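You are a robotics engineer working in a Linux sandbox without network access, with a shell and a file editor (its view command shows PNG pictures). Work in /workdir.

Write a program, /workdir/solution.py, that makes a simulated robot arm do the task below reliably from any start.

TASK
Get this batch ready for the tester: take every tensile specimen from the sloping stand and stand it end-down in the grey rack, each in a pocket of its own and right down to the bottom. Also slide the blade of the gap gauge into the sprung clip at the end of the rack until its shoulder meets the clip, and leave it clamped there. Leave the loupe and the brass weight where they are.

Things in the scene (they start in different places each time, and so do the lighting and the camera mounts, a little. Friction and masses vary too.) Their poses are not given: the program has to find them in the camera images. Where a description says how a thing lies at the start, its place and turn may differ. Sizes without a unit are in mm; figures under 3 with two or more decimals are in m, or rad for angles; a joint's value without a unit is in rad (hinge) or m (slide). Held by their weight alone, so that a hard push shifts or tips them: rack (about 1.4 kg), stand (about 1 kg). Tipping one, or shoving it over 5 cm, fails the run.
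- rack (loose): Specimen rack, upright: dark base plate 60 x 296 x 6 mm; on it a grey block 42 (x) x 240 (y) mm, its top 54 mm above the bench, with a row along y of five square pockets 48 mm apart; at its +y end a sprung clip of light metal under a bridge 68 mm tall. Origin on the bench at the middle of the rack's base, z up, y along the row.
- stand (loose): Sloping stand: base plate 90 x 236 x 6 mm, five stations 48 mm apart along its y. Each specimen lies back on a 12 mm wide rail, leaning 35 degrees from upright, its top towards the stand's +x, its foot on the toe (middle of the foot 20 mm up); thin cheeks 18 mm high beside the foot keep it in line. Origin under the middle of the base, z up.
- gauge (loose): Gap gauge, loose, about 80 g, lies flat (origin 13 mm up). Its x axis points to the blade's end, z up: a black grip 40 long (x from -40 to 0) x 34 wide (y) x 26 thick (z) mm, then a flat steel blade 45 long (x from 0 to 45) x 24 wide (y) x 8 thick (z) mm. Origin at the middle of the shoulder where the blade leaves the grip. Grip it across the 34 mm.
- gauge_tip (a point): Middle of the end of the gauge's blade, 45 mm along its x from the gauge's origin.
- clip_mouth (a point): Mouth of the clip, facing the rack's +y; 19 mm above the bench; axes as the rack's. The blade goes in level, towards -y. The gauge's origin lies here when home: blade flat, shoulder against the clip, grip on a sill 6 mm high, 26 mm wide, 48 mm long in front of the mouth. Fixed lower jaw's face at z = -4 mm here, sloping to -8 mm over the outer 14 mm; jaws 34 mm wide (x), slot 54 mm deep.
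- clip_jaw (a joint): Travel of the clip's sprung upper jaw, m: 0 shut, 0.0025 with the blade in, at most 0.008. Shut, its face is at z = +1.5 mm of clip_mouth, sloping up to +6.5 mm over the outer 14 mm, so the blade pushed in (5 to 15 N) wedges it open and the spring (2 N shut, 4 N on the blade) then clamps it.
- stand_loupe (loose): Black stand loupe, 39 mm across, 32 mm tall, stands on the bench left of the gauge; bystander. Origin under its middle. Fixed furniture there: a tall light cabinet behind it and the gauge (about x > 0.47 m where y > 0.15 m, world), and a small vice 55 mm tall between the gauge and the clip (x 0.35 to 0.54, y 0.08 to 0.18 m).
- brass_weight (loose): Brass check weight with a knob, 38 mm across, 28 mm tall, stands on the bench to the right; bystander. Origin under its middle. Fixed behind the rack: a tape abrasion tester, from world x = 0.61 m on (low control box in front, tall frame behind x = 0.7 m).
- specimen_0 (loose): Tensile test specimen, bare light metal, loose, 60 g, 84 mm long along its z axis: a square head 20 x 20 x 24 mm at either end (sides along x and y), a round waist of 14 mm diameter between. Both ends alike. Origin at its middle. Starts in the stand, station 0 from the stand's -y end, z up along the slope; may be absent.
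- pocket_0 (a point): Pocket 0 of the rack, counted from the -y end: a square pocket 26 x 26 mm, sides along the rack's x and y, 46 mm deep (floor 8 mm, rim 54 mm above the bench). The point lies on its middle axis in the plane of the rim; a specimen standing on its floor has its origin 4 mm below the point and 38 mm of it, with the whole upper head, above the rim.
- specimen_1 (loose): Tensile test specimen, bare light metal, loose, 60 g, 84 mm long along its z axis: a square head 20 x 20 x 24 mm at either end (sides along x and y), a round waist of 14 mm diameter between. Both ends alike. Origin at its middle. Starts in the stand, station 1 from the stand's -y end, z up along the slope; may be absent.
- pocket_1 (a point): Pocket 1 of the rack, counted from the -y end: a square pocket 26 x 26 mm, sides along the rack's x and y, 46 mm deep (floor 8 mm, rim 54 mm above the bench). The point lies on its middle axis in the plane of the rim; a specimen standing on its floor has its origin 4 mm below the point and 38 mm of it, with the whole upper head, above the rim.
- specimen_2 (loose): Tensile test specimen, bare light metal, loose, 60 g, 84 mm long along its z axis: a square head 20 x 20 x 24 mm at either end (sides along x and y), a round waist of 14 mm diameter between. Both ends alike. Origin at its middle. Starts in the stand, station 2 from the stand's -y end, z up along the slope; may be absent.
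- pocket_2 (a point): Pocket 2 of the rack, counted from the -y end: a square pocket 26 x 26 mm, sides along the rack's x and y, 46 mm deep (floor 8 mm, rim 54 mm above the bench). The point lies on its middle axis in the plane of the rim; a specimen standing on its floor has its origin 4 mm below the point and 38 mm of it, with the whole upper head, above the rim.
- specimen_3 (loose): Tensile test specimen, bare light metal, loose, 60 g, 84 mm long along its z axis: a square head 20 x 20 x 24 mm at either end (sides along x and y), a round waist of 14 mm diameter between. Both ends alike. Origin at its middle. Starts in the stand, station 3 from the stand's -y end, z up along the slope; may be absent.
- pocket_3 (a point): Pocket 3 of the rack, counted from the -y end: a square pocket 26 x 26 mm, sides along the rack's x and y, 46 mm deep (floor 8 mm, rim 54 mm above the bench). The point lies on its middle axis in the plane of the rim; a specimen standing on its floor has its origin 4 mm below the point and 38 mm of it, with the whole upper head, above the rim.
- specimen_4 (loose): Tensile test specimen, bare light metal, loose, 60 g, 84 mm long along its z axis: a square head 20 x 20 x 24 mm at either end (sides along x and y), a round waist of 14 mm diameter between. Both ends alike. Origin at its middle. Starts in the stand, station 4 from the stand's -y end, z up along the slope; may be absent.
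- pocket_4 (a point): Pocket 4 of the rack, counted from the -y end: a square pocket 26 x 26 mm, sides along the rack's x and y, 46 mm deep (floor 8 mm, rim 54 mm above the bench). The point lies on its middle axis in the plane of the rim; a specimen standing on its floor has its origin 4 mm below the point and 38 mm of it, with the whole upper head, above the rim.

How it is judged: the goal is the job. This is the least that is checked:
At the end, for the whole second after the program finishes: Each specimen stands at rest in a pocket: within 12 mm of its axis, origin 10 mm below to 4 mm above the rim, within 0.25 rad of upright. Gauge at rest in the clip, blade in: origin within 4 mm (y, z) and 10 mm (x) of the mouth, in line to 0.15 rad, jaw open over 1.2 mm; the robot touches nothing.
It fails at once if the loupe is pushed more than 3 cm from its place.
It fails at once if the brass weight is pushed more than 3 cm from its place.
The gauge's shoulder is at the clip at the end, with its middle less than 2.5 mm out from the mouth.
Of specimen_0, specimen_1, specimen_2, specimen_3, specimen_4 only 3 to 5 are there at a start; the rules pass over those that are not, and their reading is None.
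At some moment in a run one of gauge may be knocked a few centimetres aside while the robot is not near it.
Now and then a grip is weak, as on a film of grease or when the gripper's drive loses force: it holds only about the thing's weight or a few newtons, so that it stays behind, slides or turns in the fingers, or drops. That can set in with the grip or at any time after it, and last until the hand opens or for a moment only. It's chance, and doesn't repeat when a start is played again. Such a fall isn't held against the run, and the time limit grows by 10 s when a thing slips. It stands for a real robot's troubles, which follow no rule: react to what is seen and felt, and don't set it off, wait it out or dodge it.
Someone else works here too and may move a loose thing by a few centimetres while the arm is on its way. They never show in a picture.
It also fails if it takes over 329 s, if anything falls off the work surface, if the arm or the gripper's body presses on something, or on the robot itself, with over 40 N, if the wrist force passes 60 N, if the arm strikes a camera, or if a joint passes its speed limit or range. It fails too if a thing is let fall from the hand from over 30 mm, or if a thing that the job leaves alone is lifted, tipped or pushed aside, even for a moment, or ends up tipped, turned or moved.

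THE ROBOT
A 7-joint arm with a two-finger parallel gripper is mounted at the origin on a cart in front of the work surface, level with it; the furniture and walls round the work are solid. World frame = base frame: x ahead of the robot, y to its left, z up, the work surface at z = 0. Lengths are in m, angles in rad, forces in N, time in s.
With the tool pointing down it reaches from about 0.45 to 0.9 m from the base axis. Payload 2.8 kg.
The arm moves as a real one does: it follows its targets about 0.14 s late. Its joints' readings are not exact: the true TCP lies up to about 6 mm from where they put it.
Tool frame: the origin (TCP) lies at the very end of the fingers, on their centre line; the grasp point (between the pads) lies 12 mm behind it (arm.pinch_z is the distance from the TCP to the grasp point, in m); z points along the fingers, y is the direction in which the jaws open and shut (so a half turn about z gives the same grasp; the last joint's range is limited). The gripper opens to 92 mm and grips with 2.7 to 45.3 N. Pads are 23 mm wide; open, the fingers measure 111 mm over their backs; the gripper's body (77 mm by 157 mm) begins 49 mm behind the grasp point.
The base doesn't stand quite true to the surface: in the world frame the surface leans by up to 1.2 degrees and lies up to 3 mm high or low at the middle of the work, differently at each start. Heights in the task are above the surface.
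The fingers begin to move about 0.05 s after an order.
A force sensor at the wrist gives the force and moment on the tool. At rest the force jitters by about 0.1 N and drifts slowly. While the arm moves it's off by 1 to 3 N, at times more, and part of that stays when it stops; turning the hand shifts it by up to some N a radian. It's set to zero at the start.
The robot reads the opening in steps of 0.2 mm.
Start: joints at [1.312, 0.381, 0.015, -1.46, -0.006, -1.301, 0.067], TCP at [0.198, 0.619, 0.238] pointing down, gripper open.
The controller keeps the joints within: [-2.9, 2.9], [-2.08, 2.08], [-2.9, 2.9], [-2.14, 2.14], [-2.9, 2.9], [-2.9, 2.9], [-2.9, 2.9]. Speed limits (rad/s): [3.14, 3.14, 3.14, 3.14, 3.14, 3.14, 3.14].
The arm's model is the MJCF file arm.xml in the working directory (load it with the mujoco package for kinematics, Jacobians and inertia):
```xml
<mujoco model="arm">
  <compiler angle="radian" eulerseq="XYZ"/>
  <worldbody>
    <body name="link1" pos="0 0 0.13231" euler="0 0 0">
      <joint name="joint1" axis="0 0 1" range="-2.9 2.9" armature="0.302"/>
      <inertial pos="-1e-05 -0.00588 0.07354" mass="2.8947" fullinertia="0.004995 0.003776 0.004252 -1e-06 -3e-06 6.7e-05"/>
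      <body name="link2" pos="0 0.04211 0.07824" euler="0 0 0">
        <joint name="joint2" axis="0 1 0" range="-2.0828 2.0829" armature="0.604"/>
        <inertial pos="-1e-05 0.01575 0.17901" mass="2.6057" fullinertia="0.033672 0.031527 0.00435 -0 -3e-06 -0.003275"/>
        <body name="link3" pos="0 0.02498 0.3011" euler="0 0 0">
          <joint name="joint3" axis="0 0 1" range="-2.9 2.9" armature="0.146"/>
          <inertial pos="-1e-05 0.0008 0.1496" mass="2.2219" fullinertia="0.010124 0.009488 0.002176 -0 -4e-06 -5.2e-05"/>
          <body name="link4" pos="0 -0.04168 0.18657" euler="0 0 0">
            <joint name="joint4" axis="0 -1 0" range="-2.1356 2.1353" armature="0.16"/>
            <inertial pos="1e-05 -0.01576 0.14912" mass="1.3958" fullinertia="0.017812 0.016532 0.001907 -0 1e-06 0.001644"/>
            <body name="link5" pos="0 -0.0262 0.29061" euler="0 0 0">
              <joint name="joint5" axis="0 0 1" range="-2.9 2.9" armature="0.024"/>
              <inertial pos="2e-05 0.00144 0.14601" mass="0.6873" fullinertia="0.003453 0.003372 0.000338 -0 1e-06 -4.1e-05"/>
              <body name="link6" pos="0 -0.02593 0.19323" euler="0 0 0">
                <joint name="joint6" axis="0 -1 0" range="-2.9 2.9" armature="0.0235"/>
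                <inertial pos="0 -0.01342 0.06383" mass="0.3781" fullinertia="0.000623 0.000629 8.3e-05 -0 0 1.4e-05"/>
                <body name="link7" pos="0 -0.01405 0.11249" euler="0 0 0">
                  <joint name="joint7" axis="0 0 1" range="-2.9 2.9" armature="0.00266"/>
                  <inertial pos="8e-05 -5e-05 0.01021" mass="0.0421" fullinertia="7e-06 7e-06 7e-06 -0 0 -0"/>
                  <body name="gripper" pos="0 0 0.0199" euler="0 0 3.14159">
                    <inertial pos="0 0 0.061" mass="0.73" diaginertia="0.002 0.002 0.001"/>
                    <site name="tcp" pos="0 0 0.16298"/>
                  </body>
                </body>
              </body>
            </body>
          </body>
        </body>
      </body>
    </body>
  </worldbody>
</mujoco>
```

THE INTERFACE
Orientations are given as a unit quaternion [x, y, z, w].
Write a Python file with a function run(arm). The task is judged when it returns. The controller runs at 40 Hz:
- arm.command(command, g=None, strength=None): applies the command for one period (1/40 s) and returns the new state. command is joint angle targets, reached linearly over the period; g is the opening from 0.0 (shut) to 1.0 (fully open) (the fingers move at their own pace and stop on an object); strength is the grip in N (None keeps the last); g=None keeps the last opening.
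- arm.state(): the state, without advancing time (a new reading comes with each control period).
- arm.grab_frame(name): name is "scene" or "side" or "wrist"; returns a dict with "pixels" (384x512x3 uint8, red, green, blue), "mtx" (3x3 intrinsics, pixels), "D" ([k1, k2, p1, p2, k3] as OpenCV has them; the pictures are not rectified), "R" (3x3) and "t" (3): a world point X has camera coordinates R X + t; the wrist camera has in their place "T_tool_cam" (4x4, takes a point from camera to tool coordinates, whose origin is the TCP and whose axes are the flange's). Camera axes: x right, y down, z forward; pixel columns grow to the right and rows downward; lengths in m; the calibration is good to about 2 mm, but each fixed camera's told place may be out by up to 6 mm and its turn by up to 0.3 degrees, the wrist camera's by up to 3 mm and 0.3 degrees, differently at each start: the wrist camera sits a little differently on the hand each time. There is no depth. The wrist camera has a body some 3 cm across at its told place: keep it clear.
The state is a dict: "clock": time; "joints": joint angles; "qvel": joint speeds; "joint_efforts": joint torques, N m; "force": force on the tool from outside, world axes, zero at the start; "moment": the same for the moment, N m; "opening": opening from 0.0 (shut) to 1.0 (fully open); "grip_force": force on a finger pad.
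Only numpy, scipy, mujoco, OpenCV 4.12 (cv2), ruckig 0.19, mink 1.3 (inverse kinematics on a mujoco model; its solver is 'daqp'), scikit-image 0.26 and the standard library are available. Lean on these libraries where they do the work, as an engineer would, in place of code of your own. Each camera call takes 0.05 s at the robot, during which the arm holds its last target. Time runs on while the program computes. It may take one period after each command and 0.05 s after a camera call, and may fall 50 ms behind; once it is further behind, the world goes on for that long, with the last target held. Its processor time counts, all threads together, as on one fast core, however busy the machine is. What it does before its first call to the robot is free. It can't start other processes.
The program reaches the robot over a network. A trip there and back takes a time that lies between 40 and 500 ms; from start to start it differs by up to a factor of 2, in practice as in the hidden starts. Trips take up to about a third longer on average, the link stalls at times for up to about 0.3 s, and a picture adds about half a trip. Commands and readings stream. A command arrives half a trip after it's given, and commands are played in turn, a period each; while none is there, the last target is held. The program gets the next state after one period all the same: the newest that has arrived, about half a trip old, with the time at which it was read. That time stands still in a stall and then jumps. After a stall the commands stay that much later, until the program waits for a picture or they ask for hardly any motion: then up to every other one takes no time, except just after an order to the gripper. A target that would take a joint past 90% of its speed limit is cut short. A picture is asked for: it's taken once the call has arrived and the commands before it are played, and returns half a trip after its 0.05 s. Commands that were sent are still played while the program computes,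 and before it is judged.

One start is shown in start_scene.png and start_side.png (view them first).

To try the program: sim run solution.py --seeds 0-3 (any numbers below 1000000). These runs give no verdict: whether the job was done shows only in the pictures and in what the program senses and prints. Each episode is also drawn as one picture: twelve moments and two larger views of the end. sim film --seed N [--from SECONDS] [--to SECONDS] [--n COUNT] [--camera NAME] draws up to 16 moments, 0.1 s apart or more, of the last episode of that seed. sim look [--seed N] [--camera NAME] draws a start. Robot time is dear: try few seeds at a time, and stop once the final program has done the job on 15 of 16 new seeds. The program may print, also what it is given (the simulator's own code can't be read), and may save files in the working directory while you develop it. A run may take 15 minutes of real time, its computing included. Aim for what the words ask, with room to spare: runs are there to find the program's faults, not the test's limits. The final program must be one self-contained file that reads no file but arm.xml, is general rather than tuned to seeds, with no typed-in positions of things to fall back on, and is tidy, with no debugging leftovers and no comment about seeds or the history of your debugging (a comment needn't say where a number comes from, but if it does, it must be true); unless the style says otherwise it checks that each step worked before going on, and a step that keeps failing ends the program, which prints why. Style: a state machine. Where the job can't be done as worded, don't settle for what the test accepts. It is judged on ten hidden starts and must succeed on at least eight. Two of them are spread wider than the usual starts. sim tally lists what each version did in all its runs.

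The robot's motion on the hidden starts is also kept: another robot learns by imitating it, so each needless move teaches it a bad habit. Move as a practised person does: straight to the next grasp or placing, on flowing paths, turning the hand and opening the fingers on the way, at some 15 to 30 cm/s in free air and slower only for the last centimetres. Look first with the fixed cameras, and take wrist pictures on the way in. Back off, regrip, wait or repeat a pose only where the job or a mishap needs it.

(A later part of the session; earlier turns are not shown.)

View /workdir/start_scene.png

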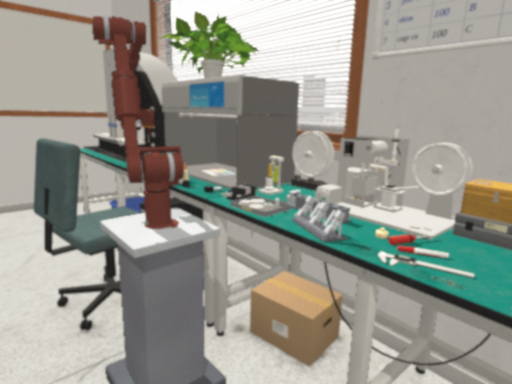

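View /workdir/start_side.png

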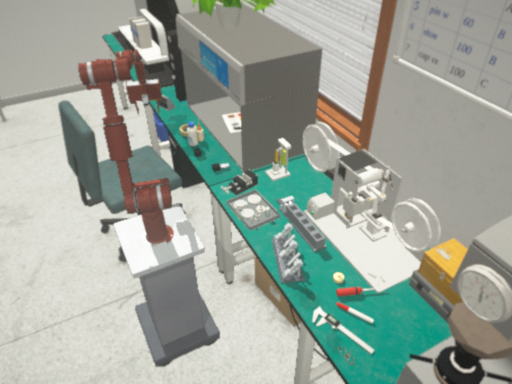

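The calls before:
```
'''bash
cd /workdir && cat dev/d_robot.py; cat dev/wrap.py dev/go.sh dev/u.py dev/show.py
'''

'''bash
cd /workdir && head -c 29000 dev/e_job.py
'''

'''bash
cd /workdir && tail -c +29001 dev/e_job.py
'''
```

```text
# ---------------------------------------------------------------- the arm

PERIOD = 1 / 40
FULL_GAP = 92 * MM
FAST, BRISK, SLOW = 0.27, 0.15, 0.05        # m/s: free air, near things, the last centimetres
TURN_RATE = 1.2                             # rad/s
DOWN = pose(roll=np.pi)                     # tool pointing down, its camera on the +x side
PADS = mm(z=-12)                            # the grasp point in the tool frame


class Abort(Exception):
    """The job cannot go on."""


def never():
    return False


def to_coordinates(T):
    """Tool pose as position, lean (a horizontal rotation vector) and twist. The twist is counted
    on the branch that the last joint can reach, so interpolating never crosses its stop."""
    axis = np.cross(UP, -T[:3, 2])
    lean = unit(axis) * np.arctan2(np.linalg.norm(axis), -T[2, 2])
    twist = heading(Rotation.from_rotvec(-lean).as_matrix() @ T[:3, :3])
    bearing = np.arctan2(T[1, 3], T[0, 3])
    return np.r_[T[:3, 3], lean[:2], bearing + (twist - bearing + np.pi) % (2 * np.pi) - np.pi]


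def from_coordinates(c):
    T = pose(c[:3])
    T[:3, :3] = Rotation.from_rotvec([c[3], c[4], 0]).as_matrix() @ (pose(yaw=c[5]) @ DOWN)[:3, :3]
    return T


def partly_turned(A, B, share, position):
    """The pose at the position that is turned this share of the way from A to B."""
    c = (1 - share) * to_coordinates(A) + share * to_coordinates(B)
    return from_coordinates(np.r_[position, c[3:]])


class Robot:
    def __init__(self, arm):
        model = mujoco.MjModel.from_xml_path("arm.xml")
        self.configuration = mink.Configuration(model)
        self.reach_task = mink.FrameTask("tcp", "site", 1.0, 0.5, lm_damping=1e-2)
        self.elbow_task = mink.PostureTask(model, cost=np.array([0, 0, 5e-3, 0, 0, 0, 0]))
        self.elbow_task.set_target(np.zeros(7))
        self.limits = [mink.ConfigurationLimit(model, min_distance_from_limits=0.03)]
        self.arm = arm
        self.state = arm.state()
        self.joints = np.array(self.state["joints"])
        self.target = self.forward(self.joints)
        self.grip_order = (None, None)
        self.mount = None

    # -- kinematics

    def forward(self, joints):
        self.configuration.update(np.asarray(joints))
        return self.configuration.get_transform_frame_to_world("tcp", "site").as_matrix()

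    def inverse(self, T, joints, rounds=2):
        self.configuration.update(joints)
        self.reach_task.set_target(mink.SE3.from_matrix(T))
        for _ in range(rounds):
            step = mink.solve_ik(self.configuration, [self.reach_task, self.elbow_task], 1.0, "daqp", 1e-6,
                                 limits=self.limits)
            self.configuration.integrate_inplace(step * min(1, 0.5 / (np.abs(step).max() + 1e-9)), 1.0)
        return self.configuration.q.copy()

    def can_reach(self, T):
        bearing = np.arctan2(T[1, 3], T[0, 3])
        guess = np.array([bearing, 0.4, 0, -1.7, 0, -1.1, np.clip(bearing - to_coordinates(T)[5], -2.8, 2.8)])
        reached = self.forward(self.inverse(T, guess, rounds=10))
        return distance(reached, T) < 0.5 * MM and turn_between(reached, T) < 0.01

    # -- readings

    @property
    def tool(self):
        return self.forward(self.state["joints"])

    @property
    def gap(self):
        return self.state["opening"] * FULL_GAP

    @property
    def force(self):
        return np.array(self.state["force"])

    # -- motion

    def tick(self):
        self.state = self.arm.command(self.joints, *self.grip_order)
        self.grip_order = (None, None)

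    def wait(self, seconds, until=never):
        for _ in range(round(seconds / PERIOD)):
            self.tick()
            if until():
                return True
        return False

    def set_fingers(self, gap, strength=None):
        """Order the fingers; they move while the arm does."""
        self.grip_order = (gap / FULL_GAP, strength)

    def move(self, *legs, ease=0.5, lost=never, blocked=never):
        """Flow through (pose, speed) legs, blending each change of velocity over `ease` seconds. A third
        item in a leg is a gap to set the fingers to on the way. Brakes if lost(); if blocked(), stops
        pressing at once. True if it got to the end."""
        window = windows.hann(round(ease / PERIOD) + 1)[1:-1]
        window, width = window / window.sum(), len(window)
        times, knots, gaps = [0.0], [to_coordinates(self.target)], {}
        for T, speed, *gap in legs:
            change = to_coordinates(T) - knots[-1]
            if gap:
                gaps[int(times[-1] / PERIOD) + width // 2] = gap[0]
            times.append(times[-1] + max(np.linalg.norm(change[:3]) / speed,
                                         np.linalg.norm(change[3:]) / TURN_RATE, 1e-3))
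            knots.append(knots[-1] + change)
        clock = np.arange(2 - width, times[-1] / PERIOD + width) * PERIOD
        path = np.stack([np.interp(clock, times, column) for column in np.transpose(knots)], 1)
        step, steps, arrived = 0, len(path) - width + 1, True
        while step < steps:
            if step in gaps and arrived:
                self.set_fingers(gaps[step])
            self.aim(from_coordinates(window @ path[step:step + width]))
            if blocked():
                self.move((self.tool, 0.4), ease=0.1)
                return False
            if arrived and lost():
                path[step + width:] = path[step + width - 1]
                steps, arrived = min(steps, step + width), False
            step += 1
        return arrived

    def aim(self, T):
        change = self.inverse(T, self.joints) - self.joints
        self.joints = self.joints + change * min(1, 2.2 * PERIOD / (np.abs(change).max() + 1e-9))
        self.target = self.forward(self.joints)
        self.tick()

    def force_guard(self, limit):
        """A test for an outside force above the limit, counted from now."""
        rest = self.force
        return lambda: np.linalg.norm(self.force - rest) > limit

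    def grip(self, width, strength):
        """Close the fingers. True if they stop on something of this width and grip it firmly."""
        self.set_fingers(0.0, strength)
        gaps, start = [], self.gap

        def stopped():
            gaps.append((self.state["clock"], self.gap))
            earlier = [gap for time, gap in gaps if time <= self.state["clock"] - 0.07]
            return self.gap < start - 2 * MM and bool(earlier) and earlier[-1] - self.gap < 0.3 * MM

        def firm():
            return self.state["grip_force"] > strength / 2

        self.wait(2.0, stopped)
        return abs(self.gap - width) < 2.5 * MM and (firm() or self.wait(0.3, firm))

    def release(self, gap):
        held = self.gap
        self.set_fingers(gap)
        if not self.wait(2.0, lambda: self.gap > min(held + 3 * MM, gap - MM)):
            raise Abort("the fingers do not open")

    # -- cameras

    def look_fixed(self, name):
        frame = self.arm.grab_frame(name)
        world_to_camera = pose(frame["t"])
        world_to_camera[:3, :3] = frame["R"]
        return Picture(frame, inv(world_to_camera))

    def look(self, settle=0.2):
        """A wrist picture, taken once the arm has caught up with its target."""
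        self.wait(settle)
        frame = self.arm.grab_frame("wrist")
        self.state = self.arm.state()
        if self.mount is None:
            self.mount = self.find_mount(frame)
        # The fingers are set a little wide, so as not to hide the edges of a thing that they hold.
        hand = HOUSING + both_sides(FINGER.plain() + CARRIAGE, self.gap + 2.5 * MM)
        return Picture(frame, self.tool @ self.mount, hand.at(self.tool), shrink=2)

    def find_mount(self, frame):
        """The wrist camera's true place on the hand, from where it sees the fingers."""
        told = np.asarray(frame["T_tool_cam"])
        picture = Picture(frame, told, HOUSING, shrink=2)
        fingers, span = both_sides(FINGER, self.gap).at(inv(told)), (-3 * MM, 3 * MM)
        _, guess = picture.search(fingers, [told], grid(span, span, span, MM))[0]
        fit = picture.refine(fingers, guess, np.full(6, 0.002), prior=told, reaches=(3, 3, 2, 2, 2))
        return told @ inv(fit.pose) @ told if fit.good() else told



# ---- dev logging
import pickle, time as _t, traceback
_run=run; LOG=dict(ticks=[],frames=[],fits=[],notes=[])
def _show(T): return np.r_[T[:3,3]*1e3,Rotation.from_matrix(T[:3,:3]).as_euler('ZYX',degrees=True)].round(1).tolist()
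class _Arm:
    def __init__(s,a): s.a=a; s.pinch_z=a.pinch_z; s.last=None
    def state(s): s.last=s.a.state(); return s.last
    def command(s,q,g=None,f=None):
        s.last=s.a.command(q,g,f); LOG['ticks'].append((np.array(q),g,s.last,LOG.get('st'))); return s.last
    def grab_frame(s,n):
        f=s.a.grab_frame(n); LOG['frames'].append((n,f,s.a.state(),LOG.get('st'))); return f
_ref=Picture.refine
def _refine(self,shape,T,*a,**k):
    f=_ref(self,shape,T,*a,**k); LOG['fits'].append((len(LOG['frames'])-1,vars(shape),vars(self.blockers),self.camera,T,f.pose,f.support,f.length)); return f
Picture.refine=_refine
def _jobrun(self):
    state=self.survey
    while state is not None:
        LOG['st']=state.__name__; t=self.robot.state['clock']
        try: state=state()
        finally: LOG['notes'].append((LOG['st'],t,len(LOG['frames']),{k:(v.copy() if hasattr(v,'copy') else v) for k,v in {**vars(self),**vars(self.scene)}.items() if k!='robot' and isinstance(v,(np.ndarray,set,dict,int,float,type(None)))},self.robot.mount))
Job.run=_jobrun
_cp=Job.check_push
def check_push(self):
    n=_cp(self); print('  push: shoved %.1f'%self.shoved,'gauge',_show(inv(self.scene.rack@HOME)@self.scene.gauge),'F',(LOG['frames'][-1][2]['force']-(0 if self.rest_force is None else self.rest_force)).round(1)); return n
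Job.check_push=check_push
def run(arm):
    try: _run(_Arm(arm))
    except Exception: print(traceback.format_exc())
    key='%.3f'%_t.time(); print('log',key)
    pickle.dump(LOG,open(f'dev/d/r_{key}.pkl','wb'))
cd /workdir; sh dev/mk.sh; cat solution.py dev/wrap.py $2 > dev/dbg.py; sim run dev/dbg.py --seeds $1 > dev/out.txt 2>&1; grep -v -e drawn -e printed: dev/out.txt | sed 's/peaks (.*limit): //'
awk '/^seed [0-9]+:/{s=$2; sub(":","",s)} /^ +log /{system("mv dev/d/r_"$2".pkl dev/d/s"s".pkl")}' dev/out.txt
import sys; sys.path[:0]=['/workdir','/workdir/dev']
from solution import *
import pickle,glob,time,p1
np.set_printoptions(precision=2,suppress=True,linewidth=170)
def fixed(c):
    T=np.eye(4);T[:3,:3]=c['R'];T[:3,3]=c['t'];return Picture(c,inv(T))
def draw(pic,c,items,s=3,gamma=.75):
    im=cv2.resize((255*(cv2.undistort(c['pixels'],c['mtx'],c['D'])[...,::-1]/255)**gamma).astype('u1'),None,fx=s,fy=s,interpolation=cv2.INTER_CUBIC)
    for sh,T in items:
        P,n,o,ln=pic.visible_edges(sh,T)
        for p,k in zip(pic.project(P),o): cv2.circle(im,tuple(int(round(v)) for v in (p+.5)*s-.5),1,(0,0,255) if k else (0,255,255),-1)
    return im
def show(T): return np.r_[T[:3,3]*1e3,Rotation.from_matrix(T[:3,:3]).as_euler('ZYX',degrees=True)]
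def tile(ims,n):
    ims=list(ims); ims+=[ims[0]*0]*(-len(ims)%n); return np.vstack([np.hstack(ims[i:i+n]) for i in range(0,len(ims),n)])
def calib(c,s):
    C=c['T_tool_cam']; pic=Picture(c,C,HOUSING,2); sh=both_sides(FINGER,s['opening']*.092).at(inv(C)); r=(-.003,.003)
    T=pic.search(sh,[C],grid(r,r,r,.001))[0][1]
    f=pic.refine(sh,T,np.full(6,.002),prior=C,reaches=(3,3,2,2,2)); return C@inv(f.pose)@C
def wpic(c,s,C,extra=NOTHING):
    X=p1.fk(s['joints']); return Picture(c,X@C,(HOUSING+both_sides(FINGER+CARRIAGE,s['opening']*.092+.0025).plain()).at(X)+extra,2)
def tune(make,p,obs,SP,steps=(1,.5,.5,.25,.25),free=None):
    p=np.array(p,float); st=[o[1] for o in obs]
    def ev(p,upd=False):
        cost=[];base=make(p)
        for i,(pic,T0,ex) in enumerate(obs):
            sh=base(ex) if callable(base) else base
            f=pic.refine(sh,st[i],SP,prior=T0,reaches=(2,2))
            if upd: st[i]=f.pose
            P,n,o,ln=pic.visible_edges(sh,f.pose); off,con,_=pic.match(P,n,3); cost.append(np.mean((np.log1p((off/.6)**2)-2)*con/(con+.1)))
        return np.mean(cost)
    for h in steps:
        ev(p,True); best=ev(p)
        for j in free or range(len(p)):
            for s in(h,-h):
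                for _ in range(4):
                    q=p.copy();q[j]+=s;c=ev(q)
                    if c<best-2e-4: p,best=q,c
                    else: break
        print(p,best)
    return p,st
def load(s): return pickle.load(open(f'/workdir/dev/d/s{s}.pkl','rb'))
def views(s,*names):
    """(k, frame, state, note before, note after, mount)"""
    L=load(s); N=L['notes']
    for k,(n,c,st,name) in enumerate(L['frames']):
        if name in names and n=='wrist':
            i=[j for j,x in enumerate(N) if x[2]>k][0]; yield k,c,st,N[i-1][3],N[i][3],N[i][4]
from u import *
s=int(sys.argv[1]); L=load(s); sel=[int(a) for a in sys.argv[2:]] or range(1,len(L['frames']))
ims=[]
for k in sel:
    n,c,st,name=L['frames'][k]; sc=2 if len(sel)<=6 else 1; im=None
    fits=[f for f in L['fits'] if f[0]==k]
    im=cv2.resize((255*(cv2.undistort(c['pixels'],c['mtx'],c['D'])[...,::-1]/255)**.75).astype('u1'),None,fx=sc,fy=sc,interpolation=cv2.INTER_CUBIC)
    print(k,name,'%.1f'%st['clock'],' '.join('%.2f/%d'%f[6:8] for f in fits[:14]))
    for _,sh,bl,cam,T0,T,sup,seen in fits:
        if sup<.5: continue
        pic=Picture(c,cam,Shape(**bl)); P,_,o,_=pic.visible_edges(Shape(**sh),T)
        for p in pic.project(P)[::1 if sc>1 else 2]: im[int((p[1]+.5)*sc),int((p[0]+.5)*sc)]=(0,0,255)
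    cv2.putText(im,f'{k} {name} {st["clock"]:.1f}',(5,im.shape[0]-30*sc),0,.6,(255,255,255),1); ims.append(im[:360*sc])
cv2.imwrite('dev/o.png',tile(ims,4 if len(sel)>6 else 2))
```

```text
# ---------------------------------------------------------------- what is where

# Spreads for Picture.refine.
FLAT = np.array([0.01, 0.01, 1e-4, 1e-3, 1e-3, 0.1])
ON_BENCH = np.array([0.02, 0.02, 0.005, 0.01, 0.01, 0.1])
LEVEL_KNOWN = np.array([0.02, 0.02, 0.0015, 0.004, 0.004, 0.1])
IN_STATION = np.array([0.0005, 0.0015, 0.0005, 0.02, 0.005, 0.02])
IN_POCKET = np.array([0.003, 0.003, 0.001, 0.01, 0.01, 0.05])
IN_HAND = np.array([0.0015, 0.0003, 0.0015, 0.004, 0.02, 0.004])
ANYHOW = np.array([0.02, 0.02, 0.02, 0.15, 0.15, 0.15])

BENCH_X = (0.32, 0.70)      # the strip of bench in front of the tall furniture


def square(half, step=4 * MM):
    return grid((-half, half), (-half, half), step=step)


def strip(half_length, step):
    """Offsets that cover the bench's strip, from its middle."""
    half_width = np.ptp(BENCH_X) / 2
    return grid((-half_width, half_width), (-half_length, half_length), step=step)


def fallen(y, heights_and_pitches, turns):
    """Ways a thing can come to rest at the middle of the bench's strip."""
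    return [pose((np.mean(BENCH_X), y, z * MM), yaw, np.radians(pitch))
            for z, pitch in heights_and_pitches for yaw in np.arange(turns) * 2 * np.pi / turns]


class Scene:
    """The things' poses as last seen, and where the specimens are."""

    def __init__(self):
        self.rack = self.stand = self.gauge = None
        self.measured = set()           # "rack" and "stand", once the wrist camera has fitted them
        self.waiting = set(range(5))    # stations not known to be empty
        self.confirmed = set()          # those of them in which a specimen has been seen
        self.filled = set()             # pockets
        self.strays = 0                 # specimens that are in no station, no pocket and not in the hand

    def shape(self, name):
        if name == "rack":
            return RACK + union(SPECIMEN.at(POCKETS[i]).plain() for i in self.filled)
        if name == "stand":
            return STAND + union(SPECIMEN.at(STATIONS[i]) for i in self.waiting)
        return GAUGE

    def placed(self, *names):
        return union(self.shape(name).plain().at(getattr(self, name)) for name in names)

    def survey(self, picture, *names):
        """Find things anywhere on their side of the bench in a fixed camera's picture."""
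        for name in names:
            if name == "gauge":
                poses, offsets = fallen(0.3, [(13, 0)], 24), strip(0.25, 6 * MM)
            else:
                poses = turned(pose((np.mean(BENCH_X), -0.22, 0)), np.arange(-5, 6) * 0.1)
                offsets = strip(0.35, 6 * MM)
            _, guess = picture.search(self.shape(name), poses, offsets, count=150)[0]
            fit = picture.refine(self.shape(name), guess, FLAT, reaches=(2, 2, 2))
            if not fit.good(0.4, 40):
                return False
            setattr(self, name, fit.pose)
            self.measured.discard(name)
        return True

    def track(self, picture, name, spread=None):
        """Find the rack or the stand within a few centimetres of where it was."""
        if spread is None:
            spread = LEVEL_KNOWN if name in self.measured else ON_BENCH
        poses = turned(getattr(self, name), np.arange(-3, 4) * 0.05)
        fit = picture.find(self.shape(name), poses, square(0.06), spread, keep=2)
        if fit.good(0.5, 300):
            setattr(self, name, fit.pose)
            self.measured.add(name)
        return fit.good(0.5, 300)

    def check_stations(self, picture):
        """Note which stations hold a specimen; returns the poses of those in view."""
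        blockers, poses = picture.blockers, {}
        picture.blockers += STAND.at(self.stand)
        for i in range(5) if self.strays else sorted(self.waiting):
            fit = picture.refine(SPECIMEN, self.stand @ STATIONS[i], IN_STATION, reaches=(3, 2, 2))
            if fit.good(0.5, 110) and (i in self.waiting or self.strays):
                self.strays -= i not in self.waiting
                self.waiting.add(i)
                self.confirmed.add(i)
                poses[i] = fit.pose
            elif fit.length >= 110:
                self.strays += i in self.confirmed
                self.clear_station(i)
        picture.blockers = blockers
        return poses

    def clear_station(self, i):
        self.waiting.discard(i)
        self.confirmed.discard(i)

    def check_pockets(self, picture):
        """Note which pockets hold a specimen that is right down. True if all were in view."""
        blockers, in_view = picture.blockers, True
        picture.blockers += RACK.at(self.rack)
        for i in range(5) if self.strays else sorted(self.filled):
            poses = turned(self.rack @ POCKETS[i], (-0.15, 0, 0.15))
            fit = picture.find(SPECIMEN, poses, square(4 * MM, MM), IN_POCKET)
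            if fit.length < 110:
                in_view = False
            elif i in self.filled and not fit.good(0.48):
                self.filled.remove(i)
                self.strays += 1
            elif i not in self.filled and self.strays and fit.good(0.58):
                self.filled.add(i)
                self.strays -= 1
        picture.blockers = blockers
        return in_view

    def find_fallen(self, picture, shape, poses, lighter):
        """The best fit of a shape that has fallen somewhere in view, apart from the known things."""
        known, blockers = self.placed("rack", "stand"), picture.blockers
        picture.disregard(known)
        picture.blockers = NOTHING
        guesses = picture.search(shape, poses, strip(0.22, 4 * MM), keep=16, count=90)
        picture.blockers = blockers + known
        fits = [picture.refine(shape, T, ANYHOW, reaches=(4, 3, 3, 2, 2, 2)) for _, T in guesses]
        fits = [fit for fit in fits if fit.good(0.55, 110) and fit.lighter >= lighter
                and known.clearance(fit.pose[None, :3, 3])[0] > 3 * MM and -0.005 < fit.pose[2, 3] < 0.11]
        return max(fits, default=None, key=lambda fit: fit.merit * (0.2 + fit.lighter))

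    def gauge_depth(self):
        """How far (mm) the gauge's shoulder is out from the clip's mouth; None if its blade is not in."""
        offset = inv(self.rack @ HOME) @ self.gauge
        out, aside, above = offset[:3, 3] / MM * (-1, 1, 1)
        in_line = abs(aside) < 6 and abs(above) < 5 and offset[0, 0] > np.cos(0.15)
        return out if in_line and out < 43 else None


# ---------------------------------------------------------------- choosing grasps

GAUGE_WIDTH, GAUGE_GAP, GAUGE_STRENGTH = 34 * MM, 45 * MM, 35.0
HEAD_WIDTH, HEAD_GAP = 20 * MM, 33 * MM
HEAD_STRENGTH, CROSSWISE_STRENGTH = 18.0, 35.0


def gauge_grasp(lean=0.0):
    """The tool in the gauge's frame, its camera over the blade."""
    return mm(-20, 0, 7, pitch=lean) @ DOWN @ inv(PADS)


def head_grasp(lean=0.0):
    """The tool in a specimen's frame, on its upper head, this far off its axis."""
    return mm(z=30, pitch=lean) @ DOWN @ inv(PADS)


def finger_points(gap):
    one = FINGER_POINTS + (0, gap / 2, 0)
    return np.concatenate([one, one * (1, -1, 1)])


class Planner:
    """Picks among ways to grasp and place, by reach and by the room round the hand."""

    ENOUGH, LEAST = 4 * MM, -8 * MM     # the hand's outline is generous: a little overlap is a last resort

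    def __init__(self, robot, scene):
        self.robot = robot
        self.scene = scene
        self.obstacles = FURNITURE + scene.placed("rack", "stand")

    def room(self, tool, gap):
        hand = apply(tool, HAND_POINTS)
        room = min(self.obstacles.clearance(hand).min(), hand[:, 2].min() - CLUTTER_HEIGHT,
                   self.obstacles.clearance(apply(tool, finger_points(gap))).min() + 3 * MM)
        camera_safe = self.obstacles.clearance(apply(tool, self.robot.mount[None, :3, 3]))[0] > 25 * MM
        return room if room > self.LEAST and camera_safe and self.robot.can_reach(tool) else -np.inf

    def choose(self, options):
        """From (room, option) pairs in order of preference, the first with room enough, or the roomiest."""
        best = (self.LEAST, None)
        for room, option in options:
            if room >= self.ENOUGH:
                return room, option
            best = max(best, (room, option), key=lambda pair: pair[0])
        return best

    def gauge_grasp(self):
        """The tool's pose on the gauge, leaning as little as the cabinet and the arm's reach allow."""
        gauge, home = self.scene.gauge, self.scene.rack @ HOME
        if gauge[2, 2] < 0:
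            gauge = gauge @ pose(roll=np.pi)
        grasps = [gauge_grasp(lean) for lean in (0, -0.15, -0.3, -0.45, 0.1)]
        return self.choose((min(self.room(gauge @ g, GAUGE_GAP), self.room(home @ g, GAUGE_GAP)), gauge @ g)
                           for g in grasps if slant(gauge @ g) < 0.7)[1]

    def seat(self, held, pocket):
        """(room, (pocket, the specimen's pose in the rack when let go)), best in the given pocket."""
        def options():
            pockets = sorted(set(range(5)) - self.scene.filled, key=lambda i: abs(i - pocket))
            for above, i, quarter in itertools.product((0.7, 12), pockets, (0, -1, 1, 2)):
                seat = POCKETS[i] @ mm(z=above, yaw=quarter * np.pi / 2)
                tool = self.scene.rack @ seat @ inv(held)
                yield self.room(tool, HEAD_GAP), (i, seat)
        return self.choose(options())

    def stray_grasp(self, specimen):
        """(the specimen's frame to use, the tool in it) for a specimen that lies anyhow."""
        floor = min(apply(specimen, corners)[:, 2].min() for corners in SPECIMEN.corners) + 2.5 * MM
        frames = turned(specimen, np.arange(4) * np.pi / 2)
        frames += [T @ pose(roll=np.pi) for T in frames]

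        def options():
            for lean in np.radians((0, 20, 40, 52, 60, 68, 76)):
                for frame in frames:
                    tool = frame @ head_grasp(lean)
                    if tool[2, 2] > -0.7 or abs(tool[2, 1]) > 0.45 or frame[2, 2] < -0.3:
                        continue
                    tool = shifted(tool, max(0, floor - apply(tool, finger_points(HEAD_GAP))[:, 2].min()) * UP)
                    room = min(self.room(tool, HEAD_GAP), self.room(tool @ mm(z=-50), HEAD_GAP))
                    if room > self.LEAST:
                        yield min(room, self.seat(inv(tool) @ frame, 0)[0]), (frame, inv(frame) @ tool)
        return self.choose(options())[1]


# ---------------------------------------------------------------- the job

SHOVE_LIMIT = 46.0      # mm that the rack may be moved in all


class Job:
    """A state machine: each state is a method that returns the next one, or None at the end.

    The specimens go first, since their weight helps to hold the rack still while the blade goes in."""

    def __init__(self, arm):
        self.robot, self.scene = Robot(arm), Scene()
        self.held = None            # pose in the tool frame of the thing in the hand
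        self.specimen = None        # pose of the specimen being fetched
        self.station = None         # its station; None if it is a stray
        self.grasp = None           # the tool's pose for the next grasp
        self.pocket = self.seat = None
        self.overview = None        # the picture in which a fallen thing was found
        self.lost_at = None         # world y at which something was last lost
        self.stray_put_off = False
        self.gauge_home = False
        self.trim = 0.0             # mm to add to the blade's height in the clip
        self.shoved = 0.0           # mm that pushing the blade has moved the rack
        self.rest_force = None      # the wrist force before the last stroke
        self.setbacks = Counter()

    def run(self):
        state = self.survey
        while state is not None:
            state = state()

    # -- helpers

    def setback(self, what, allowed=4):
        self.setbacks[what] += 1
        if self.setbacks[what] > allowed:
            raise Abort(f"{what}, {self.setbacks[what]} times")
        print(f"{self.robot.state['clock']:.1f} s: {what}")

    def planner(self):
        return Planner(self.robot, self.scene)

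    def travel(self, goal, gap=None, first=None, lost=never):
        """Go to the goal: first straight up (or by the given legs) until clear, then round the cabinet."""
        here = self.robot.target
        if first is None:
            clear = 0.125 + 0.07 * slant(here)
            first = [(at_height(here, clear), 0.2)] if here[2, 3] < clear - 0.015 else []
        start = first[-1][0] if first else here
        legs = [(goal, FAST)]
        before, after = start[1, 3] - PASSAGE[1], goal[1, 3] - PASSAGE[1]
        if before * after < 0:
            share = before / (before - after)
            height = max(PASSAGE[2], (1 - share) * start[2, 3] + share * goal[2, 3])
            passage = to_coordinates(partly_turned(start, goal, share, (*PASSAGE[:2], height)))
            passage[4] = min(passage[4], 0)     # the wrist must not lean towards the cabinet
            legs.insert(0, (from_coordinates(passage), FAST))
        if gap is not None:
            legs[0] += (gap,)
        return self.robot.move(*first, *legs, lost=lost)

    def overlook(self, y, attempt):
        """A picture from high above the bench near y, from a new side at each attempt."""
        y = y + (0, 0.08, -0.1)[attempt % 3]
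        x = 0.41 if y > 0.08 else (0.46, 0.55, 0.5)[attempt % 3]
        self.travel(pose((x, y, 0.25)) @ DOWN, gap=FULL_GAP)
        return self.robot.look()

    def find_again(self, name):
        """The wrist camera did not find the thing where it was: ask the fixed camera."""
        self.setback(f"the {name} is not where it was")
        self.scene.survey(self.robot.look_fixed("side"), name)

    def empty_handed(self, width):
        return lambda: self.robot.gap < width - 3 * MM

    def see_held(self, picture, shape):
        """Update the pose of the thing in the hand, which may have slid or pivoted between the pads."""
        tool = self.robot.tool
        fit = picture.refine(shape, tool @ self.held, IN_HAND)
        pivots = [tool @ PADS @ pose(pitch=angle) @ inv(PADS) @ self.held for angle in np.arange(-15, 16) * 0.1]
        slides = grid(x=(-0.02, 0.02), z=(-0.01, 0.026), step=2 * MM) @ tool[:3, :3].T
        slipped = picture.find(shape, pivots, slides, IN_HAND * (3, 1, 3, 1, 4, 1), keep=4)
        if slipped.good() and slipped.merit > fit.merit + 25:
            fit = slipped
        if fit.good(0.45):
            self.held = inv(tool) @ fit.pose
        return fit.good(0.45)

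    # -- states

    def survey(self):
        if not self.scene.survey(self.robot.look_fixed("side"), "rack", "stand", "gauge"):
            self.setback("the side camera does not show the rack, the stand and the gauge", 2)
            return self.survey
        return self.choose_work

    def choose_work(self):
        self.overview = None
        if self.scene.strays and not (self.stray_put_off and self.scene.waiting):
            return self.seek_specimen
        if self.scene.waiting:
            return self.approach_stand
        return self.inspect if self.gauge_home else self.approach_gauge

    # -- states: specimens

    def approach_stand(self):
        """Look from the next specimen's axis; at first from further off, to see all five stations."""
        scene = self.scene
        station, standoff = (max(scene.waiting), 75) if "stand" in scene.measured else (3, 115)
        self.travel(scene.stand @ STATIONS[station] @ mm(z=standoff) @ head_grasp(), gap=HEAD_GAP)
        picture = self.robot.look()
        if not scene.track(picture, "stand"):
            self.find_again("stand")
            return self.approach_stand
        specimens = scene.check_stations(picture)
        if not specimens:
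            self.setback("no specimen at the expected station")
            return self.choose_work
        self.station = max(specimens)
        self.specimen = specimens[self.station]
        self.grasp = self.specimen @ head_grasp()
        return self.grasp_specimen

    def grasp_specimen(self):
        robot, scene = self.robot, self.scene
        strength = CROSSWISE_STRENGTH if self.station is None else HEAD_STRENGTH
        reached = robot.move((self.grasp @ mm(z=-45), BRISK), (self.grasp @ mm(z=-12), 0.1), (self.grasp, SLOW),
                             blocked=robot.force_guard(10))
        if not (reached and robot.grip(HEAD_WIDTH, strength)):
            self.setback("no firm grip on the specimen")
            robot.release(HEAD_GAP)
            return self.choose_work
        self.held = inv(self.grasp) @ self.specimen
        if self.station is None:
            scene.strays -= 1
        else:
            scene.clear_station(self.station)
        free = sorted(set(range(5)) - scene.filled)
        self.pocket = free[min(len(scene.waiting) + scene.strays, len(free) - 1)]
        return self.lift_specimen

    def lift_specimen(self):
        """Draw the specimen out along its rail, or up off the bench, and carry it over its pocket."""
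        if self.station is None:
            first = [(shifted(self.grasp, 0.015 * UP), 0.08), (at_height(self.grasp, 0.19), 0.2)]
        else:
            first = [(self.specimen @ mm(-3, 0, 15) @ head_grasp(), 0.1),
                     (self.specimen @ mm(-26, 0, 94) @ head_grasp(), FAST)]
        return self.carry_specimen(first)

    def carry_specimen(self, first=()):
        scene = self.scene
        _, choice = self.planner().seat(self.held, self.pocket)
        if choice is None:
            raise Abort("no free pocket can be reached with the specimen as it sits in the hand")
        self.pocket, self.seat = choice
        hover = scene.rack @ at_height(self.seat, 0.146) @ inv(self.held)
        self.travel(hover, first=first, lost=self.empty_handed(HEAD_WIDTH))
        return self.aim_specimen

    def aim_specimen(self):
        robot, scene = self.robot, self.scene
        dropped = self.empty_handed(HEAD_WIDTH)
        picture = None if dropped() else robot.look()
        if dropped():
            return self.specimen_lost
        before = self.held
        if not self.see_held(picture, SPECIMEN):
            self.setback("the specimen in the hand is not seen clearly")
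        picture.blockers += SPECIMEN.at(robot.tool @ self.held)
        if not scene.track(picture, "rack"):
            self.find_again("rack")
            return self.carry_specimen
        scene.check_pockets(picture)
        if turn_between(before, self.held) > 0.15 or self.pocket in scene.filled:
            self.setback("the specimen needs lining up afresh")
            return self.carry_specimen
        return self.insert_specimen

    def insert_specimen(self):
        robot, scene = self.robot, self.scene
        dropped, pressing = self.empty_handed(HEAD_WIDTH), robot.force_guard(7)

        def at(above):
            return scene.rack @ at_height(self.seat, max(self.seat[2, 3], (50 + above) * MM)) @ inv(self.held)

        if not robot.move((at(90), BRISK), (at(56), BRISK), (at(24), 0.055), (at(0), 0.08),
                          blocked=lambda: pressing() or dropped()):
            if dropped():
                return self.specimen_lost
            if (inv(scene.rack @ POCKETS[self.pocket]) @ robot.tool @ self.held)[2, 3] > 30 * MM:
                self.setback("the specimen met something on its way into the pocket")
                robot.move((at(96), 0.1))
                return self.aim_specimen
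        robot.release(HEAD_GAP)
        scene.filled.add(self.pocket)
        return self.choose_work

    def specimen_lost(self):
        """It slipped out. Just off its station it may have stayed behind; otherwise it is a stray."""
        self.setback("the specimen slipped out of the hand", 6)
        scene, self.lost_at = self.scene, self.robot.tool[1, 3]
        if self.station is not None and distance(self.robot.tool, self.grasp) < 0.11:
            scene.waiting.add(self.station)
            scene.confirmed.add(self.station)
        else:
            scene.strays += 1
        self.stray_put_off = False
        return self.choose_work

    def seek_specimen(self):
        scene = self.scene
        y = scene.stand[1, 3] if self.lost_at is None else self.lost_at
        picture = self.overlook(y, self.setbacks["the fallen specimen is not seen"])
        if scene.track(picture, "rack"):
            scene.check_pockets(picture)
        if scene.track(picture, "stand"):
            scene.check_stations(picture)
        if not scene.strays:
            return self.choose_work
        poses = (fallen(y, [(10, 90), (16, 90), (64, 90)], 30) + fallen(y, [(42, 0)], 20)[:5]
                 + fallen(y, [(20, 75), (32, 57), (54, 35)], 24))
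        fit = scene.find_fallen(picture, SPECIMEN, poses, lighter=0.5)
        if fit is None:
            self.setback("the fallen specimen is not seen")
            self.stray_put_off = True
            return self.choose_work
        self.specimen, self.station, self.overview = fit.pose, None, picture
        return self.approach_stray

    def approach_stray(self):
        choice = self.planner().stray_grasp(self.specimen)
        if choice is None:
            self.setback("there is no room to grasp the fallen specimen", 2)
            self.stray_put_off = True
            return self.choose_work
        frame, grasp = choice
        hover = frame @ grasp @ mm(z=-90)
        self.travel(at_height(hover, max(hover[2, 3], 0.115)), gap=HEAD_GAP)
        picture = self.robot.look()
        picture.blockers += self.scene.placed("rack", "stand")
        fit = picture.find(SPECIMEN, [frame], grid(*[(-0.008, 0.008)] * 3, step=2 * MM), ANYHOW * 0.4)
        if not fit.good() or fit.lighter < 0.3:
            self.setback("the fallen specimen is not seen")
            return self.choose_work
        self.specimen = fit.pose
        self.grasp = fit.pose @ grasp
        return self.grasp_specimen

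    # -- states: gauge

    def approach_gauge(self):
        scene = self.scene
        grasp = self.planner().gauge_grasp()
        if grasp is None:
            self.setback("the gauge lies where or so that it cannot be grasped", 2)
            return self.seek_gauge
        self.travel(shifted(grasp, 0.1 * UP), gap=GAUGE_GAP)
        picture = self.robot.look()
        if distance(scene.gauge, scene.rack @ HOME) < 0.1:
            picture.blockers, hand = picture.blockers + scene.placed("gauge"), picture.blockers
            scene.track(picture, "rack")
            picture.blockers = hand + scene.placed("rack")
        spread = ON_BENCH if self.overview is None else ANYHOW * 0.3
        fit = picture.find(GAUGE, turned(scene.gauge, np.arange(-8, 9) * 0.12), square(0.07), spread, keep=2)
        if not fit.good(0.6):
            self.setback("the gauge is not where it was")
            return self.seek_gauge
        scene.gauge = fit.pose if fit.pose[2, 2] > 0 else fit.pose @ pose(roll=np.pi)
        self.grasp = self.planner().gauge_grasp()
        return self.approach_gauge if self.grasp is None else self.grasp_gauge

    def seek_gauge(self):
        scene = self.scene
        y = scene.gauge[1, 3]
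        picture = self.overlook(y, self.setbacks["the fallen gauge is not seen"])
        fit = scene.find_fallen(picture, GAUGE, fallen(y, [(13, 0), (22, 0), (42, 0), (66, 0)], 30), lighter=0.15)
        if fit is None:
            self.setback("the fallen gauge is not seen")
            return self.seek_gauge
        scene.gauge, self.overview = fit.pose, picture
        return self.approach_gauge

    def grasp_gauge(self):
        robot = self.robot
        reached = robot.move((self.grasp @ mm(z=-50), BRISK), (self.grasp @ mm(z=-14), 0.12), (self.grasp, SLOW),
                             blocked=robot.force_guard(12))
        if not (reached and robot.grip(GAUGE_WIDTH, GAUGE_STRENGTH)):
            self.setback("no firm grip on the gauge")
            robot.release(GAUGE_GAP)
            return self.approach_gauge
        self.held = inv(self.grasp) @ self.scene.gauge
        if self.scene.gauge_depth() is not None:
            return self.finish_push
        return self.lift_gauge

    def lift_gauge(self):
        return self.carry_gauge([(shifted(self.grasp, 0.02 * UP), BRISK),
                                 (at_height(self.grasp, max(0.115, self.grasp[2, 3] + 0.05)), FAST)])

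    def carry_gauge(self, first=None):
        """To above the sill and a little to one side, from where the camera sees past the blade."""
        hover = self.scene.rack @ HOME @ mm(-38, -22, 80) @ inv(self.held)
        self.travel(hover, first=first, lost=self.empty_handed(GAUGE_WIDTH))
        return self.aim_gauge

    def aim_gauge(self):
        robot, scene = self.robot, self.scene
        dropped = self.empty_handed(GAUGE_WIDTH)
        picture = None if dropped() else robot.look()
        if dropped():
            return self.gauge_lost
        seen = self.see_held(picture, GAUGE)
        home = scene.rack @ HOME @ inv(self.held)
        if not seen or slant(home) > 0.6 or self.planner().room(home, GAUGE_GAP) < 0:
            self.setback("the gauge has shifted too far in the hand")
            return self.put_gauge_back
        picture.blockers += GAUGE.at(robot.tool @ self.held)
        if not scene.track(picture, "rack", LEVEL_KNOWN * (1, 1, 3, 1, 1, 1)):
            self.find_again("rack")
            return self.carry_gauge
        return self.enter_clip

    def put_gauge_back(self):
        """Lay it down where it was picked up, as level as the hand can tilt, to grasp it afresh."""
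        robot, scene = self.robot, self.scene
        level, planner = scene.gauge @ inv(self.held), self.planner()
        points = np.concatenate([apply(self.held, c) for c in GAUGE.corners] + [finger_points(GAUGE_GAP)])

        def set_down(share):
            tool = partly_turned(self.grasp, level, share, self.grasp[:3, 3])
            tool = shifted(tool, (scene.gauge[2, 3] - 11 * MM - apply(tool, points)[:, 2].min()) * UP)
            return min(planner.room(tool, GAUGE_GAP), planner.room(shifted(tool, 0.09 * UP), GAUGE_GAP)), tool

        room, tool = planner.choose(map(set_down, np.linspace(1, 0, 11)))
        if room < 0:
            raise Abort("there is no room to lay the gauge down again")
        if not self.travel(shifted(tool, 0.09 * UP), lost=self.empty_handed(GAUGE_WIDTH)):
            return self.gauge_lost
        robot.move((shifted(tool, 0.02 * UP), BRISK), (tool, 0.04), blocked=robot.force_guard(8))
        robot.release(GAUGE_GAP)
        return self.approach_gauge

    def gauge_lost(self):
        self.setback("the gauge slipped out of the hand", 6)
        if distance(self.robot.tool, self.grasp) < 0.13:
            return self.approach_gauge
        self.scene.gauge = shifted(self.scene.gauge, np.r_[(self.robot.tool - self.scene.gauge)[:2, 3], 0])
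        return self.seek_gauge

    def in_clip(self, out, above, pitch=0.0):
        """The tool's pose with the gauge's shoulder so many mm out from the mouth and above its level."""
        return self.scene.rack @ HOME @ mm(-out, 0, above + self.trim, pitch=pitch) @ inv(self.held)

    def enter_clip(self):
        """Nose down, the tip passes well under the sprung jaw's lip while the grip passes well over the sill."""
        robot, nose_down = self.robot, 0.1
        dropped, pressing = self.empty_handed(GAUGE_WIDTH), robot.force_guard(8)
        if not robot.move((self.in_clip(62, 14, nose_down), BRISK), (self.in_clip(60, 3, nose_down), 0.08),
                          (self.in_clip(41, 3, nose_down), SLOW), blocked=lambda: pressing() or dropped()):
            if dropped():
                return self.gauge_lost
            self.setback("the gauge met something on its way to the clip")
            robot.move((self.in_clip(60, 10, nose_down), SLOW))
            return self.carry_gauge
        return self.push_home

    def push_home(self):
        """Wedging the jaw open takes about as much force as sliding the rack does, so a slow push would shove
        the rack along. One brisk stroke, just clear of the fixed jaw, gets past the ramp before it moves."""
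        robot = self.robot
        robot.move((self.in_clip(41, 1.4), 0.012), ease=0.4)
        self.rest_force = robot.force
        end = max(-3.0, 30 - (SHOVE_LIMIT - self.shoved))
        robot.move((self.in_clip(end, 1.2), 0.45), ease=0.3)
        return self.check_push

    def check_push(self):
        robot, scene = self.robot, self.scene
        picture, before, held = robot.look(settle=0.3), scene.rack, self.held
        hand = picture.blockers
        picture.blockers += GAUGE.at(robot.tool @ self.held)
        if not scene.track(picture, "rack", FLAT):
            self.setback("the clip is not seen from close by")
            robot.release(GAUGE_GAP)
            scene.gauge = robot.tool @ self.held
            return self.approach_gaug
```

```text
e
        self.shoved += distance(before @ HOME, scene.rack @ HOME) / MM
        picture.blockers = hand + scene.placed("rack")
        slides = [robot.tool @ held @ mm(-back) for back in range(0, 42, 3)]
        fit = picture.find(GAUGE, slides, square(MM, MM), IN_HAND * (1, 1, 0.1, 1, 0.1, 1), keep=3)
        scene.gauge = fit.pose if fit.good(0.45) else robot.tool @ held
        self.held = inv(robot.tool) @ scene.gauge
        if self.empty_handed(GAUGE_WIDTH)() or distance(held, self.held) > 4 * MM:
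            self.setback("the gauge slid in the fingers")
            robot.release(GAUGE_GAP)
            scene.gauge = at_height(scene.gauge, (scene.rack @ HOME)[2, 3])
            return self.approach_gauge
        out = -(inv(scene.rack @ HOME) @ scene.gauge)[0, 3] / MM
        if out < 1.0:
            robot.release(GAUGE_GAP)
            self.gauge_home = True
            return self.choose_work
        self.setback("the gauge is not home yet", 5)
        return self.finish_push

    def finish_push(self):
        """Past the ramp the blade slides easily; on or before it, it needs a new run-up."""
        robot, scene = self.robot, self.scene
        out = -(inv(scene.rack @ HOME) @ robot.tool @ self.held)[0, 3] / MM
        if out < 27:
            robot.move((shifted(robot.target, (scene.rack @ HOME)[:3, 0] * (out + 2) * MM), 0.07), ease=0.3)
            return self.check_push
        if self.shoved > SHOVE_LIMIT - 4:
            raise Abort("the blade does not go in, and more pushing would shove the rack too far")
        if out > 43:
            robot.move((self.in_clip(58, 3), SLOW))
            return self.carry_gauge
        if self.rest_force is not None:
            self.trim += np.clip((robot.force[2] - self.rest_force[2] + 2) / 3, -1, 1)
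        return self.push_home

    # -- states: the end

    def inspect(self):
        """One look at the whole rack from above, with the hand clear of everything."""
        robot, scene = self.robot, self.scene
        self.travel(scene.rack @ mm(-15, 45, 150) @ DOWN)
        picture = robot.look()
        if not scene.track(picture, "rack"):
            self.find_again("rack")
            return self.inspect
        if not scene.check_pockets(picture):
            self.setback("not every pocket is in view", 2)
            return self.inspect
        picture.blockers += scene.placed("rack")
        fit = picture.find(GAUGE, turned(scene.rack @ HOME, (-0.08, 0, 0.08)), square(0.05, 2 * MM), FLAT)
        if fit.good():
            scene.gauge = fit.pose
        out = scene.gauge_depth() if fit.good() else None
        self.gauge_home = out is not None and out < 1.8
        if scene.strays or not self.gauge_home:
            self.setback("the final look shows work left", 3)
            self.lost_at = scene.rack[1, 3]
            return self.choose_work
        print(f"Done: {len(scene.filled)} specimens in the rack, the gauge's shoulder {out:.1f} mm from the clip.")
        return None


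def run(arm):
    try:
        Job(arm).run()
    except Abort as reason:
        print(f"Stopped: {reason}.")
```

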